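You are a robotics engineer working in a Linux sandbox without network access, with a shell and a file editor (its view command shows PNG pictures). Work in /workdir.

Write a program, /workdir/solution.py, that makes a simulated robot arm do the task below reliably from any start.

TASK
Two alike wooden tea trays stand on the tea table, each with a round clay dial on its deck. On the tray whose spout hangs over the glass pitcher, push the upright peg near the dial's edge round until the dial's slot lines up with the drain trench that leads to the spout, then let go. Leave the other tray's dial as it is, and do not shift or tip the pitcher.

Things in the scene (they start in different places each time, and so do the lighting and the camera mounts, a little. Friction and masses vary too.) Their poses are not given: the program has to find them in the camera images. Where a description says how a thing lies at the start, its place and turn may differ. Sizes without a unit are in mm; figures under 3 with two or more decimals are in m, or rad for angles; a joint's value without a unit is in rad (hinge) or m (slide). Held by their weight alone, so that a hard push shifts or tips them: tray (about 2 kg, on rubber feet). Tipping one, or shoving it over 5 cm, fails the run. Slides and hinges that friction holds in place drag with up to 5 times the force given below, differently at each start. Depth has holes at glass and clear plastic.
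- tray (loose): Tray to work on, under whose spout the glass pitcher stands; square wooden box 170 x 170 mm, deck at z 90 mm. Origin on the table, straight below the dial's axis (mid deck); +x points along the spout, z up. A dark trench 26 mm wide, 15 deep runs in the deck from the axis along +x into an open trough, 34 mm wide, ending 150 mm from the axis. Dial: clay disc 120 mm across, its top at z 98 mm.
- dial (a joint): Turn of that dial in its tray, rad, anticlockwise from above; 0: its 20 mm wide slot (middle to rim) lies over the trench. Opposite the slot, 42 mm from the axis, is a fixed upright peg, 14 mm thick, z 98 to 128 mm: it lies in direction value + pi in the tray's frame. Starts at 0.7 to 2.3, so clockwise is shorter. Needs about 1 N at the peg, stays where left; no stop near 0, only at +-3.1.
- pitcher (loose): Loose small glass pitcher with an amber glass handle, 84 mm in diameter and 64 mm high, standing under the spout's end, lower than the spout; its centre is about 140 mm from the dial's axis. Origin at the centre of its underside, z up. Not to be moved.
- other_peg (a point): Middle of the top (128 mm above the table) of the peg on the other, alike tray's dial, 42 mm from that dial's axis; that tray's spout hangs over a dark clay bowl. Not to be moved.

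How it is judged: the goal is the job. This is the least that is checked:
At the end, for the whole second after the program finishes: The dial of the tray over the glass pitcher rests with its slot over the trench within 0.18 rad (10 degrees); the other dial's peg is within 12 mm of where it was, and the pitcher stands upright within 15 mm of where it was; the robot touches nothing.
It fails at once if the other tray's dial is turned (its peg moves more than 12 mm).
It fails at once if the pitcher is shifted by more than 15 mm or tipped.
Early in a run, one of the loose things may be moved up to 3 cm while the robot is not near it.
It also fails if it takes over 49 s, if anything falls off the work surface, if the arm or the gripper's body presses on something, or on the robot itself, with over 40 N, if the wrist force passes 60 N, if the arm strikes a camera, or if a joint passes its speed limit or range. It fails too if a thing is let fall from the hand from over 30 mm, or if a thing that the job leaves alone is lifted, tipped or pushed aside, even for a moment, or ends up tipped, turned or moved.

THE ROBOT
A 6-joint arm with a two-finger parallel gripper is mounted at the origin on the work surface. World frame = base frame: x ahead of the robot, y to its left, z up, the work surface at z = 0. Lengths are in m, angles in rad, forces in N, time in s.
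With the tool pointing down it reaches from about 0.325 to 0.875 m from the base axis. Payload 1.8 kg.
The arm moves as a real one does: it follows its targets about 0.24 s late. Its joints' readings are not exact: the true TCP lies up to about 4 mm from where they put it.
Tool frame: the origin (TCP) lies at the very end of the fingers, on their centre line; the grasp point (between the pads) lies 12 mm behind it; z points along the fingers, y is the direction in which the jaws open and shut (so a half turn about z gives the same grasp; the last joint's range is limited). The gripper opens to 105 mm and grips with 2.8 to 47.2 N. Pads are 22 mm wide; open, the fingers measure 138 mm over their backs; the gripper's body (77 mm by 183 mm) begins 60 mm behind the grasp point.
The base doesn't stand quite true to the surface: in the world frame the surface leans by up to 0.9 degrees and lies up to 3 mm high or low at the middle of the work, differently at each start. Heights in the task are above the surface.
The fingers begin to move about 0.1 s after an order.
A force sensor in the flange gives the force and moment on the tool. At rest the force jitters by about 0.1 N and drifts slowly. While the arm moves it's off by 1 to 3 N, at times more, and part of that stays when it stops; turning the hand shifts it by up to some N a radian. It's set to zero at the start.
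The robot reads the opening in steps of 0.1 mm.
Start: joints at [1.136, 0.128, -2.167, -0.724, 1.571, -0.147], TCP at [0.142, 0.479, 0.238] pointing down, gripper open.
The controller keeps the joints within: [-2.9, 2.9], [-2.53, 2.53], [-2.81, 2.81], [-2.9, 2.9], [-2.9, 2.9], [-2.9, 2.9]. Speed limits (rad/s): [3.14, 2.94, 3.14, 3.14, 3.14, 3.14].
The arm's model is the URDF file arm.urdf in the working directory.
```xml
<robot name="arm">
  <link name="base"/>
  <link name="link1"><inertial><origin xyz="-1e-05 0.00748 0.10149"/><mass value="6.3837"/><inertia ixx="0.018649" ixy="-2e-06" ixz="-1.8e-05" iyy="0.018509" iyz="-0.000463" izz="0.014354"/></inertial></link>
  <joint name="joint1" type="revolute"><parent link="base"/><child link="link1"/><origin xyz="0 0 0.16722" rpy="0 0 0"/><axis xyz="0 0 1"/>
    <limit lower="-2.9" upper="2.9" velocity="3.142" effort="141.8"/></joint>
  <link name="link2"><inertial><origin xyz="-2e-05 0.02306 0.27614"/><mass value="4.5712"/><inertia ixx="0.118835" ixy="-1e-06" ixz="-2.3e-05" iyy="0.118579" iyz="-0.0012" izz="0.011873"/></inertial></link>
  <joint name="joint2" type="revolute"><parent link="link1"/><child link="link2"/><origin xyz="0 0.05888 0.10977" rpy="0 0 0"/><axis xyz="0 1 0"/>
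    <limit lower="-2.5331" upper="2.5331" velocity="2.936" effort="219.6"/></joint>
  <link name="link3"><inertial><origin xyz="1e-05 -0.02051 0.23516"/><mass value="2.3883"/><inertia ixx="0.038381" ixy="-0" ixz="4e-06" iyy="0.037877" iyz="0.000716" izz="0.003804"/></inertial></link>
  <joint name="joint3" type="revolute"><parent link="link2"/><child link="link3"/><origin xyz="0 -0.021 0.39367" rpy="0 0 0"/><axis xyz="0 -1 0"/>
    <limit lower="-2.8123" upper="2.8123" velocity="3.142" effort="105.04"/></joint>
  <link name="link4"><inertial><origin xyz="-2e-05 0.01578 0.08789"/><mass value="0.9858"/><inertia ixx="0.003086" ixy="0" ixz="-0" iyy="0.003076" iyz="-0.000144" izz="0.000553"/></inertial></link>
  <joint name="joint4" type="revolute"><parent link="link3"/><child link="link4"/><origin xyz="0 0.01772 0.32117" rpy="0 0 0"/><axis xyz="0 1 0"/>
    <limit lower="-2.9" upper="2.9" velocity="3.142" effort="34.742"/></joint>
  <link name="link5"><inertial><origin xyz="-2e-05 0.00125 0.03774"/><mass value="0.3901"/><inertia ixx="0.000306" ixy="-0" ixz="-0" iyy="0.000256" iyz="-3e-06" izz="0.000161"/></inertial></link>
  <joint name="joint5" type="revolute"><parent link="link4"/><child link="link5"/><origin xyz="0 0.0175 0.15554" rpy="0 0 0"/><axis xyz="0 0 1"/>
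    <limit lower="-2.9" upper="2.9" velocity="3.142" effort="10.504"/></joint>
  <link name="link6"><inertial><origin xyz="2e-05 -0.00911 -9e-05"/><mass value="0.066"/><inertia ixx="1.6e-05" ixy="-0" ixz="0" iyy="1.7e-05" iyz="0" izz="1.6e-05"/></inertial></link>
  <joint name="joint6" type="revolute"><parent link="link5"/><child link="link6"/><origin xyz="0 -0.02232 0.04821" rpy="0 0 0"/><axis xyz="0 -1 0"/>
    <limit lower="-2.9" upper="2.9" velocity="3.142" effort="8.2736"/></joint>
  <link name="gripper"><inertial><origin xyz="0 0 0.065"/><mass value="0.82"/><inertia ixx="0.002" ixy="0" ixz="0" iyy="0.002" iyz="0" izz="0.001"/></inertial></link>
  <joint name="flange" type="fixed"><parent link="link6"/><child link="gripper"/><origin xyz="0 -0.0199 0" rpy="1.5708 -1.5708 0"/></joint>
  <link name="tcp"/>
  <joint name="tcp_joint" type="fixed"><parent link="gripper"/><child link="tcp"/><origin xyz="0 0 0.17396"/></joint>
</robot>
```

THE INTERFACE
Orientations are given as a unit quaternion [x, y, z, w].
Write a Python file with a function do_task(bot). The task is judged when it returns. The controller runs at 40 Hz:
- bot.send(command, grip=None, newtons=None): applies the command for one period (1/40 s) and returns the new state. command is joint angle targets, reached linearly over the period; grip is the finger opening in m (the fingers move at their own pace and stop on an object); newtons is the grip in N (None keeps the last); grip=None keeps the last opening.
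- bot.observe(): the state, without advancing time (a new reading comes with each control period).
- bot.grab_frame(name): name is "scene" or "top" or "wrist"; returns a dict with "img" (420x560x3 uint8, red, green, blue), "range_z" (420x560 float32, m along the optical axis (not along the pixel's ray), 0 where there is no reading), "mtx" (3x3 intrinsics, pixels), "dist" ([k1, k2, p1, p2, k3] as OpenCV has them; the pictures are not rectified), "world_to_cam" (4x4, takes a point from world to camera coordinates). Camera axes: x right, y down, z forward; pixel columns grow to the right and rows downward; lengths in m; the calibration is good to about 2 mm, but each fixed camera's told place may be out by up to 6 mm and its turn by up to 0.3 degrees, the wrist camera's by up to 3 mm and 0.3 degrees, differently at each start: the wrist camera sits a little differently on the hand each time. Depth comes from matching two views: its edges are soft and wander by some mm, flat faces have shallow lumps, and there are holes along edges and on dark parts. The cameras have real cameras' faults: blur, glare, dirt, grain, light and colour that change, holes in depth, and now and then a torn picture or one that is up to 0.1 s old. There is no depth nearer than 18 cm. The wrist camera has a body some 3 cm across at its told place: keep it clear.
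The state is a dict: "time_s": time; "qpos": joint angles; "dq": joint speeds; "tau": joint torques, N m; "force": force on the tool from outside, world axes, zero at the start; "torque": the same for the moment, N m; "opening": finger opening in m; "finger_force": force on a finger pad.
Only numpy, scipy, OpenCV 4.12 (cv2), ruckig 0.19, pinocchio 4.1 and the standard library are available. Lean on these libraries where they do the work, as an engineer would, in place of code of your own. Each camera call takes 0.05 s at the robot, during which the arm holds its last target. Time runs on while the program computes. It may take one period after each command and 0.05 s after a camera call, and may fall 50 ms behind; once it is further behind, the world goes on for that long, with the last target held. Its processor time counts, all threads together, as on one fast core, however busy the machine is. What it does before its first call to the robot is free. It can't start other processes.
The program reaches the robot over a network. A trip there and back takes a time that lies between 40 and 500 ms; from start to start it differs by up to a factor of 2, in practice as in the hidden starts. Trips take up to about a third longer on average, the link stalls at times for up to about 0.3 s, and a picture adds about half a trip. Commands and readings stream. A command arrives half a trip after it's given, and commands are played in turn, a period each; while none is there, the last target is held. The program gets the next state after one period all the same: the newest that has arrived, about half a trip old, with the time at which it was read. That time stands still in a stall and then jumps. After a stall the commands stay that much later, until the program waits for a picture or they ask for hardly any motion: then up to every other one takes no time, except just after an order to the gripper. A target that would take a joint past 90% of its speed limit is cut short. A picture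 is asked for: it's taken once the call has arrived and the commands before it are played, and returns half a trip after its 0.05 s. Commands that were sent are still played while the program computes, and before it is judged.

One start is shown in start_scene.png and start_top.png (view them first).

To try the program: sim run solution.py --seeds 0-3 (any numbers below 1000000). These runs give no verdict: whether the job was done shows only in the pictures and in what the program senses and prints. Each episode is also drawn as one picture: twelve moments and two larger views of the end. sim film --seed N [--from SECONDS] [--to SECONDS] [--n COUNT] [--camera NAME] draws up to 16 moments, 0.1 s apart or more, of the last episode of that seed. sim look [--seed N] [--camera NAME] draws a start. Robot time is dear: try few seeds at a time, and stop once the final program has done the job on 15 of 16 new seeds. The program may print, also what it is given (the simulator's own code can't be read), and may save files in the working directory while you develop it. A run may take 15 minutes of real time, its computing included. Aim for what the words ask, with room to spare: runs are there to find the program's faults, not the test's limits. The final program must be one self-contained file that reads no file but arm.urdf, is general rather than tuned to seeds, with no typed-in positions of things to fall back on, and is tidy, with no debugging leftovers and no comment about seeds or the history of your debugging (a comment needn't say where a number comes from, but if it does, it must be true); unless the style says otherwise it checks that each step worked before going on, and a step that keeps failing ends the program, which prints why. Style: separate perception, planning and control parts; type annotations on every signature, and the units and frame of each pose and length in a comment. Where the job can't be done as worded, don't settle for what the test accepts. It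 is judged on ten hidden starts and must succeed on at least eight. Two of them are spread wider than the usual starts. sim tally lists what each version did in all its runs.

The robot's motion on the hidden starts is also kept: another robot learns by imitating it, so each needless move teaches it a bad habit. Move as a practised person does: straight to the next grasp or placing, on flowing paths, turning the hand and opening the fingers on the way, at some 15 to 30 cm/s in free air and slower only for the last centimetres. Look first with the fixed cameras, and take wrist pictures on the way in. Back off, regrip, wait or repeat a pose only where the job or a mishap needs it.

View /workdir/start_scene.png

View /workdir/start_top.png

```bash
cd /workdir; ls -la; sim --help; cat arm.urdf | head -5; nproc; python3 -V
```

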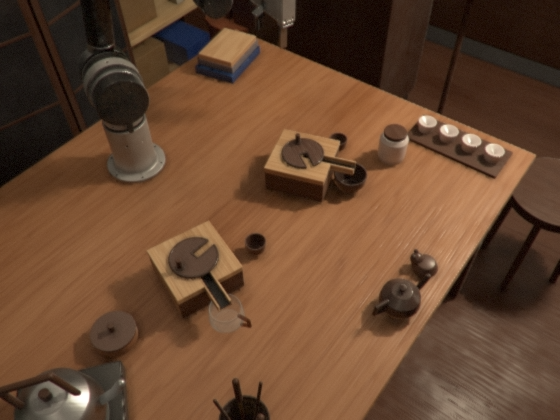

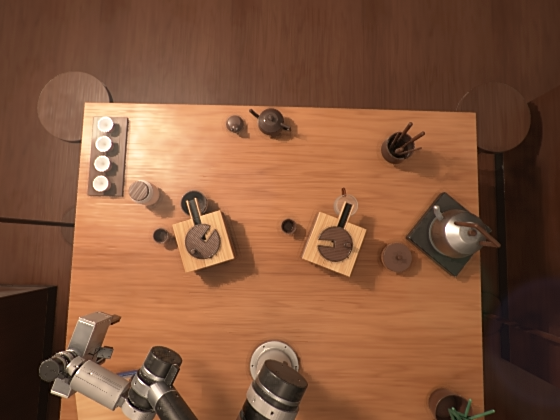

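```text
total 576
drwxr-xr-x  3 agent agent   4096 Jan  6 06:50 .
drwxr-xr-x 23 root  root    4096 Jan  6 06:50 ..
-rw-r--r--  1 agent agent   3051 Jan  1  1970 arm.urdf
drwxr-xr-x  2 agent agent   4096 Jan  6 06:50 pics
-rw-r--r--  1 agent agent 312953 Jan  1  1970 start_scene.png
-rw-r--r--  1 agent agent 255882 Jan  1  1970 start_top.png
usage: sim [-h] {run,look,film,tally} ...

positional arguments:
  {run,look,film,tally}

options:
  -h, --help            show this help message and exit
<robot name="arm">
  <link name="base"/>
  <link name="link1"><inertial><origin xyz="-1e-05 0.00748 0.10149"/><mass value="6.3837"/><inertia ixx="0.018649" ixy="-2e-06" ixz="-1.8e-05" iyy="0.018509" iyz="-0.000463" izz="0.014354"/></inertial></link>
  <joint name="joint1" type="revolute"><parent link="base"/><child link="link1"/><origin xyz="0 0 0.16722" rpy="0 0 0"/><axis xyz="0 0 1"/>
    <limit lower="-2.9" upper="2.9" velocity="3.142" effort="141.8"/></joint>
4
Python 3.13.15
```

```bash
cd /workdir; for c in run look film tally; do sim $c --help; done; ls pics; which sim; python3 -c "import matplotlib" 
```

```text
usage: sim run [-h] [--seeds SEEDS] [--film] program

positional arguments:
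  program

options:
  -h, --help     show this help message and exit
  --seeds SEEDS
  --film
usage: sim look [-h] [--seed SEED] [--camera CAMERA]

options:
  -h, --help       show this help message and exit
  --seed SEED
  --camera CAMERA
usage: sim film [-h] [--seed SEED] [--from START] [--to STOP] [--n N]
                [--camera CAMERA]

options:
  -h, --help       show this help message and exit
  --seed SEED
  --from START
  --to STOP
  --n N
  --camera CAMERA
usage: sim tally [-h] [program]

positional arguments:
  program

options:
  -h, --help  show this help message and exit
/bin/sim
Traceback (most recent call last):
  File "<string>", line 1, in <module>
    import matplotlib
ModuleNotFoundError: No module named 'matplotlib'
```

```bash
cd /workdir; mkdir -p data; cat > grab.py <<'E'
import pickle, time, os, numpy as np
def do_task(bot):
    out={}
    s=bot.observe(); out['s']=s
    for n in ('top','scene','wrist'):
        out[n]=bot.grab_frame(n); print(n, bot.observe()['time_s'])
    k=len(os.listdir('data'))
    pickle.dump(out,open(f'data/g{time.time_ns()}.pkl','wb'))
    print(k, s)
    for n in ('top','scene','wrist'):
        print(out[n].keys(), out[n]['mtx'], out[n]['dist'], np.linalg.inv(out[n]['world_to_cam']).round(3))
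E
time sim run grab.py --seeds 0-0; ls data pics
```

```text
seed 0: ran (2.45 s)
  peaks (forces smoothed over 0.04 s; joint_speed as a share of its limit): {'wrist_N': 0.01, 'joint_speed': 0.0}
  printed:
    top 0.2667
    scene 0.65
    wrist 1.05
    0 {'time_s': 0.0, 'qpos': array([ 1.1362968 ,  0.12880937, -2.16787682, -0.72373936,  1.57080361,
           -0.14671185]), 'dq': array([ 0.00015015, -0.00021562,  0.00054162, -0.00034683, -0.00103082,
           -0.00011498]), 'tau': array([-1.92410749e-02, -2.57269670e+01,  1.90743645e+01, -3.28457275e+00,
           -7.52351186e-03,  2.93247911e-03]), 'force': array([0., 0., 0.]), 'torque': array([-8.63071485e-05, -1.21436915e-03,  7.34584529e-04]), 'finger_force': 0.0, 'opening': 0.10536000000000001}
    dict_keys(['img', 'range_z', 'mtx', 'dist', 'world_to_cam']) [[341.29375   0.      281.18875]
     [  0.      340.9525  210.34875]
     [  0.        0.        1.     ]] [-5.334e-02  6.130e-02  9.000e-05  2.300e-04 -2.032e-02] [[-0.007 -0.993  0.116  0.425]
     [-1.     0.008  0.005 -0.028]
     [-0.006 -0.116 -0.993  1.236]
     [ 0.     0.     0.     1.   ]]
    dict_keys(['img', 'range_z', 'mtx', 'dist', 'world_to_cam']) [[532.46666667   0.         284.98333333]
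     [  0.         532.46666667 223.5       ]
     [  0.           0.           1.        ]] [-0.0007  0.      0.      0.      0.    ] [[ 0.782  0.493 -0.382  1.06 ]
     [ 0.624 -0.612  0.486 -0.662]
     [ 0.006 -0.618 -0.786  1.158]
     [ 0.     0.     0.     1.   ]]
    dict_keys(['img', 'range_z', 'mtx', 'dist', 'world_to_cam']) [[369.36666667   0.         276.93333333]
     [  0.         369.36666667 209.61666667]
     [  0.           0.           1.        ]] [0.043 0.    0.    0.    0.   ] [[ 0.959 -0.274 -0.076  0.145]
     [-0.284 -0.924 -0.255  0.553]
     [-0.     0.266 -0.964  0.392]
     [ 0.     0.     0.     1.   ]]
1 run
data:
g1799218258875476930.pkl

pics:

real	0m13.937s
user	0m0.027s
sys	0m0.009s
```

```bash
cd /workdir; sim run grab.py --seeds 1-11 | grep -E "seed|^    (top|wrist) "; ls data pics; cat > v.py <<'E'
import pickle,glob,cv2,numpy as np
fs=sorted(glob.glob('data/g*.pkl'))
D=[pickle.load(open(f,'rb')) for f in fs]
for n in('top','scene'):
    ims=[d[n]['img'][...,::-1] for d in D]
    cv2.imwrite(f'm_{n}.png',np.vstack([np.hstack(ims[i:i+3]) for i in range(0,12,3)]))
E
python3 v.py
```

View /workdir/m_top.png

View /workdir/m_scene.png

```text
seed 1: ran (2.46 s)
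    top 0.2667
    wrist 1.05
seed 2: ran (2.29 s, 0.12 s of it while the program computed)
    top 0.3167
    wrist 0.9167
seed 3: ran (2.31 s, 0.2 s of it while the program computed)
    top 0.4
    wrist 0.9417
seed 4: ran (2.42 s, 0.07 s of it while the program computed)
    top 0.3333
    wrist 1.0167
seed 5: ran (2.43 s, 0.19 s of it while the program computed)
    top 0.4167
    wrist 1.0333
seed 6: ran (2.23 s, 0.13 s of it while the program computed)
    top 0.325
    wrist 0.8583
seed 7: ran (2.36 s, 0.17 s of it while the program computed)
    top 0.4
    wrist 0.975
seed 8: ran (2.37 s, 0.15 s of it while the program computed)
    top 0.2417
    wrist 0.9917
seed 9: ran (2.07 s)
    top 0.1917
    wrist 0.7
seed 10: ran (2.15 s)
    top 0.2
    wrist 0.775
seed 11: ran (2.01 s)
    top 0.1667
    wrist 0.6417
data:
g1799218258875476930.pkl
g1799218286285090618.pkl
g1799218286986278340.pkl
g1799218287085544038.pkl
g1799218287571920725.pkl
g1799218299530786948.pkl
g1799218301545264030.pkl
g1799218301600545968.pkl
g1799218301618078269.pkl
g1799218306639898132.pkl
g1799218309377086979.pkl
g1799218309741645170.pkl

pics:
```

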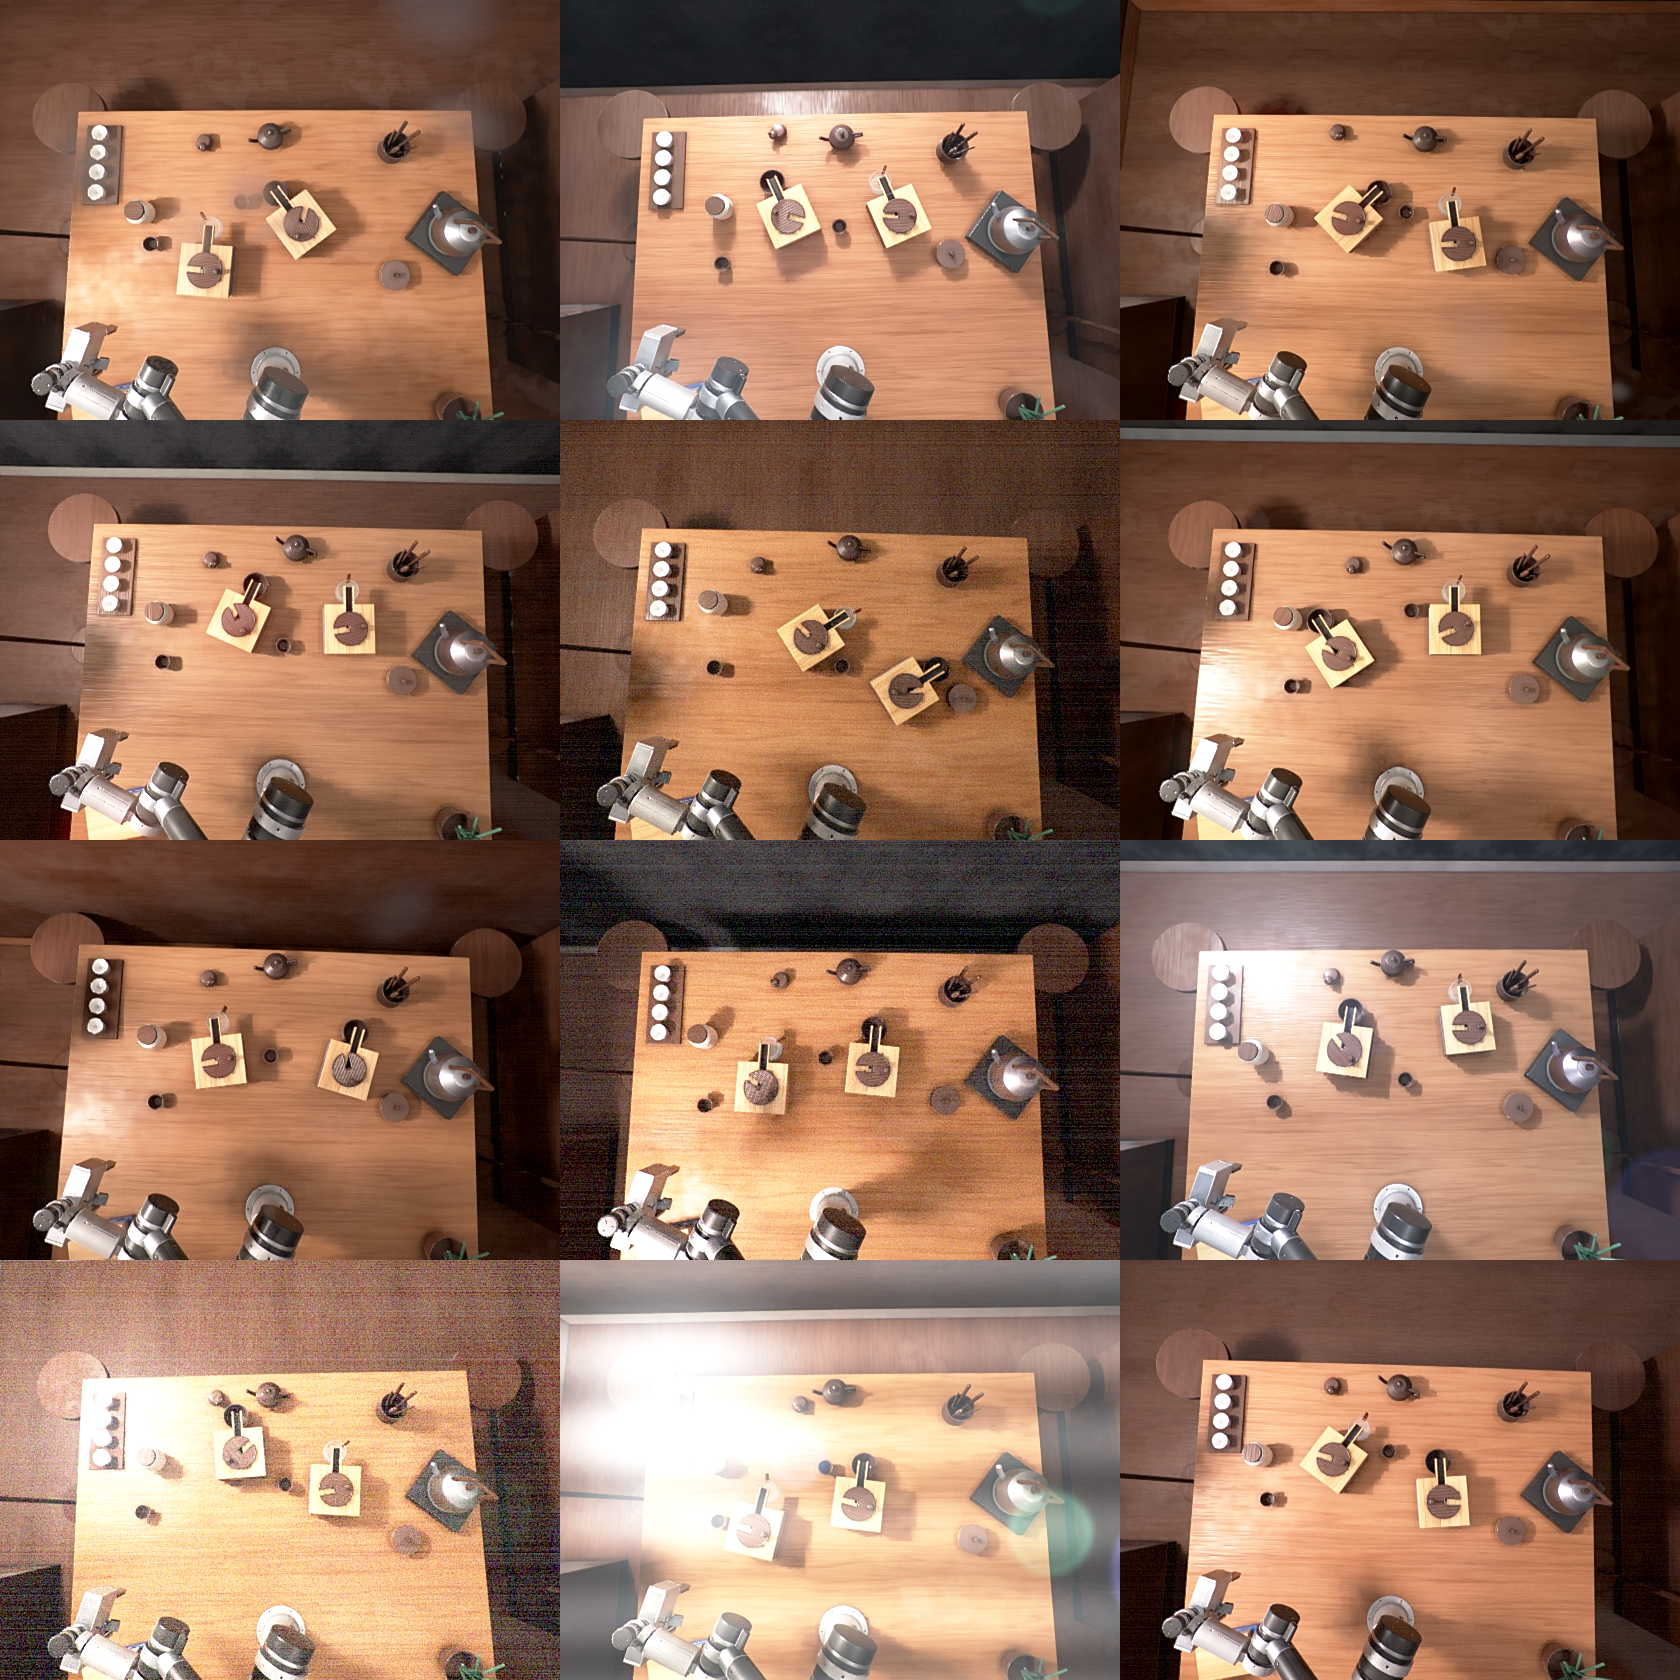

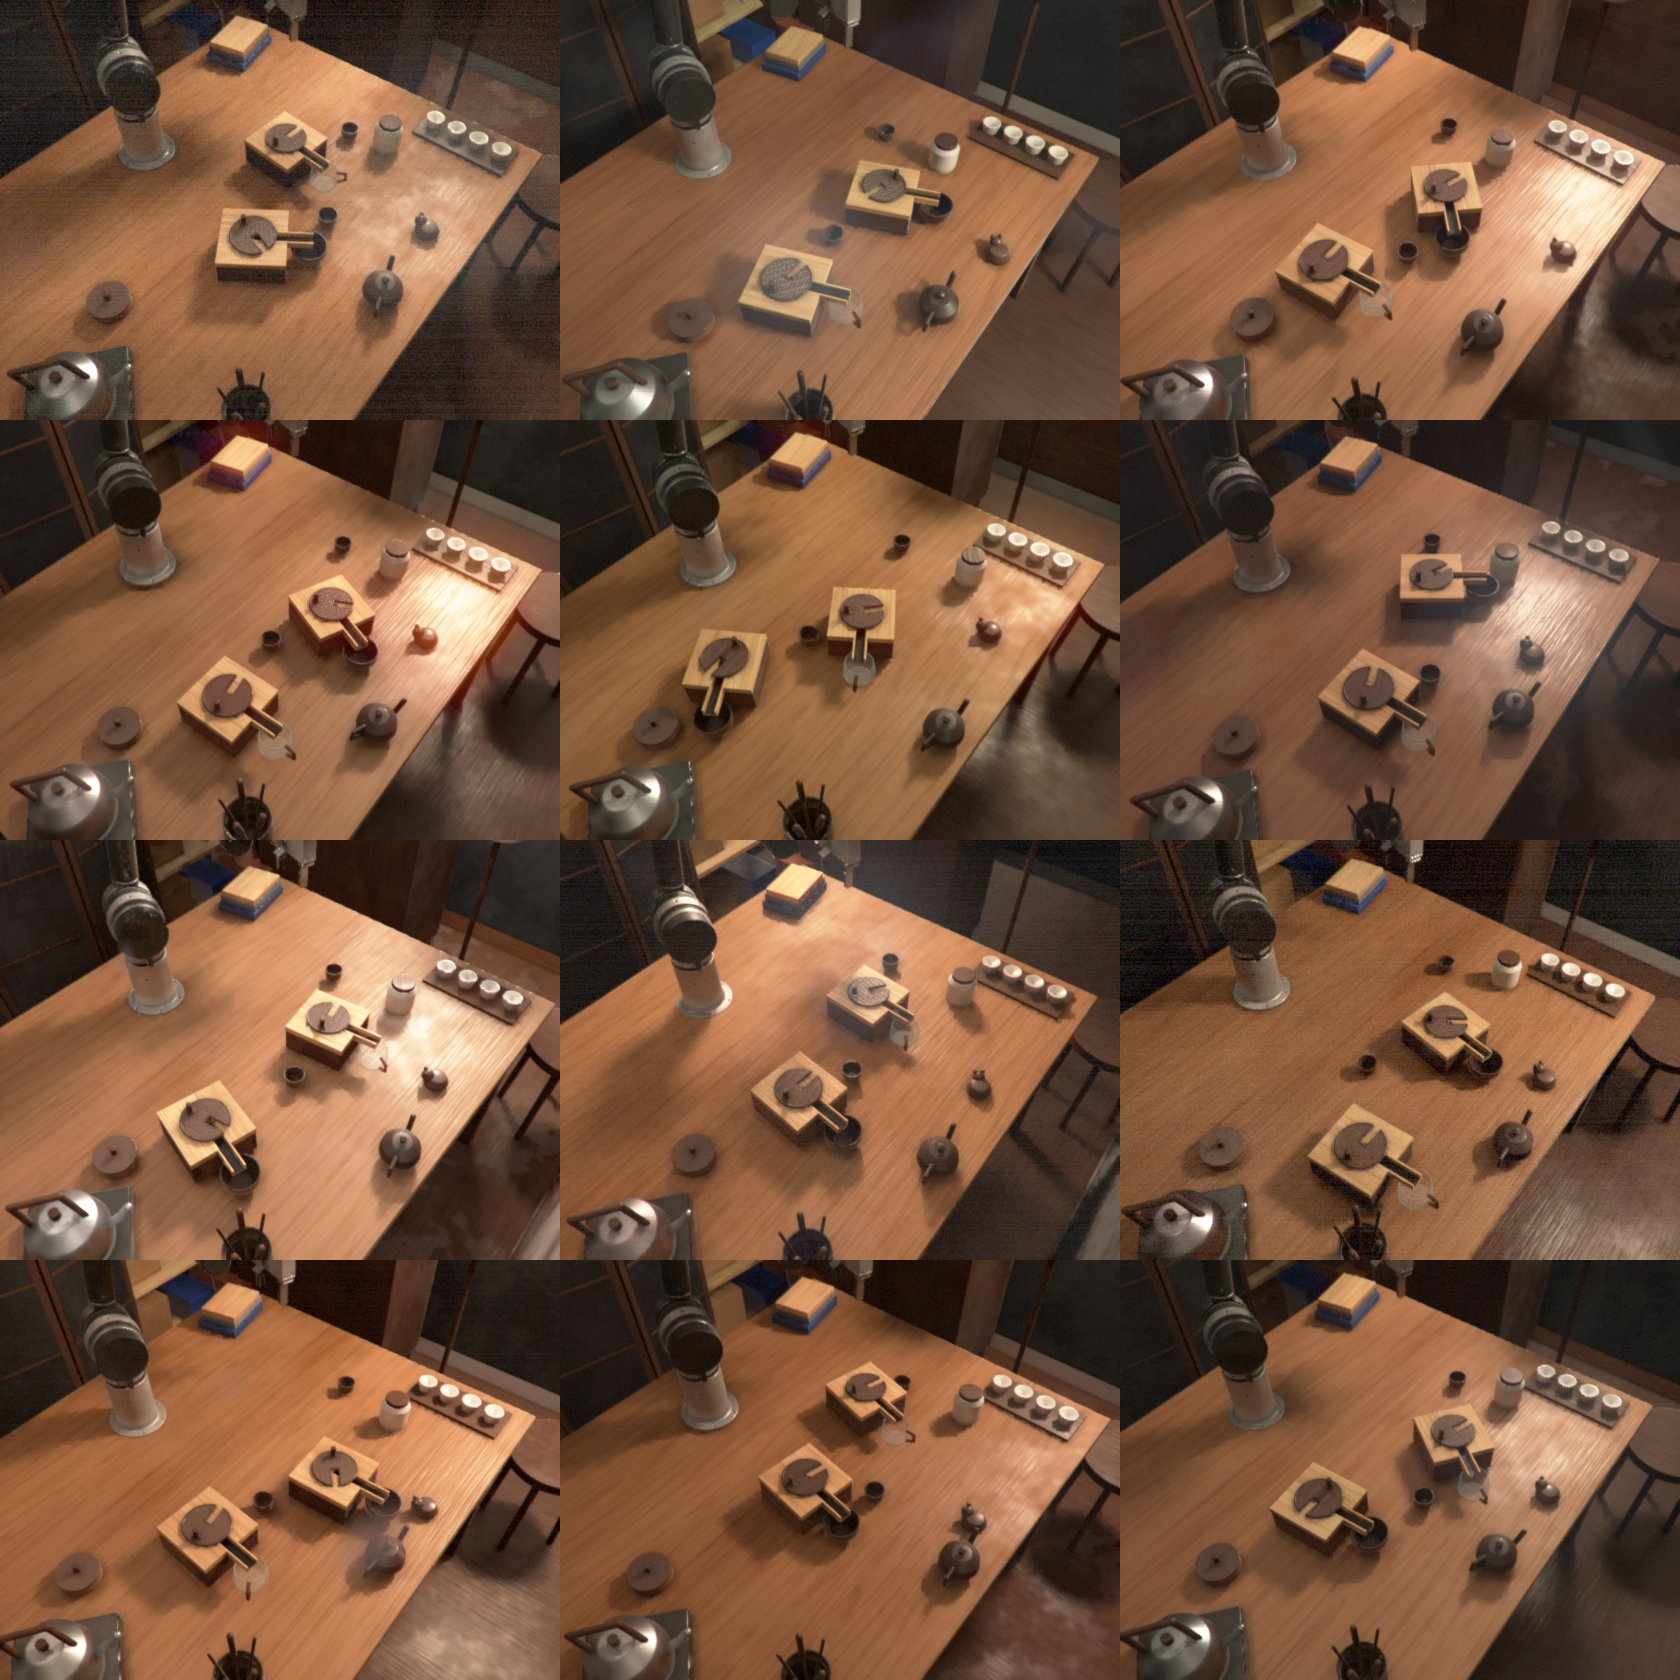

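```bash
cd /workdir; cat > v2.py <<'E'
import pickle,glob,cv2,numpy as np
fs=sorted(glob.glob('data/g*.pkl'))
D=[pickle.load(open(f,'rb')) for f in fs]
def cloud(f):
    h,w=f['range_z'].shape
    uv=np.stack(np.meshgrid(np.arange(w),np.arange(h)),-1).reshape(-1,1,2).astype(np.float32)
    r=cv2.undistortPoints(uv,f['mtx'],np.array(f['dist'])).reshape(h,w,2)
    P=np.dstack([r,np.ones((h,w))])*f['range_z'][...,None]
    T=np.linalg.inv(f['world_to_cam']); return P@T[:3,:3].T+T[:3,3]
rows=[]
for i in (0,4,9,10):
    row=[]
    for n,sl in(('top',np.s_[150:330,140:420]),('scene',np.s_[110:350,110:430])):
        f=D[i][n]; z=cloud(f)[...,2]
        c=cv2.applyColorMap(np.clip((z+.02)/.16*255,0,255).astype(np.uint8),cv2.COLORMAP_TURBO); c[f['range_z']==0]=0
        row.append(cv2.resize(c[sl],(800,520),interpolation=cv2.INTER_NEAREST))
    rows.append(np.hstack(row))
cv2.imwrite('m.png',np.vstack(rows))
cv2.imwrite('w.png',np.hstack([D[i]['wrist']['img'][...,::-1] for i in (0,4,9)]))
E
python3 v2.py
```

View /workdir/m.png

View /workdir/w.png

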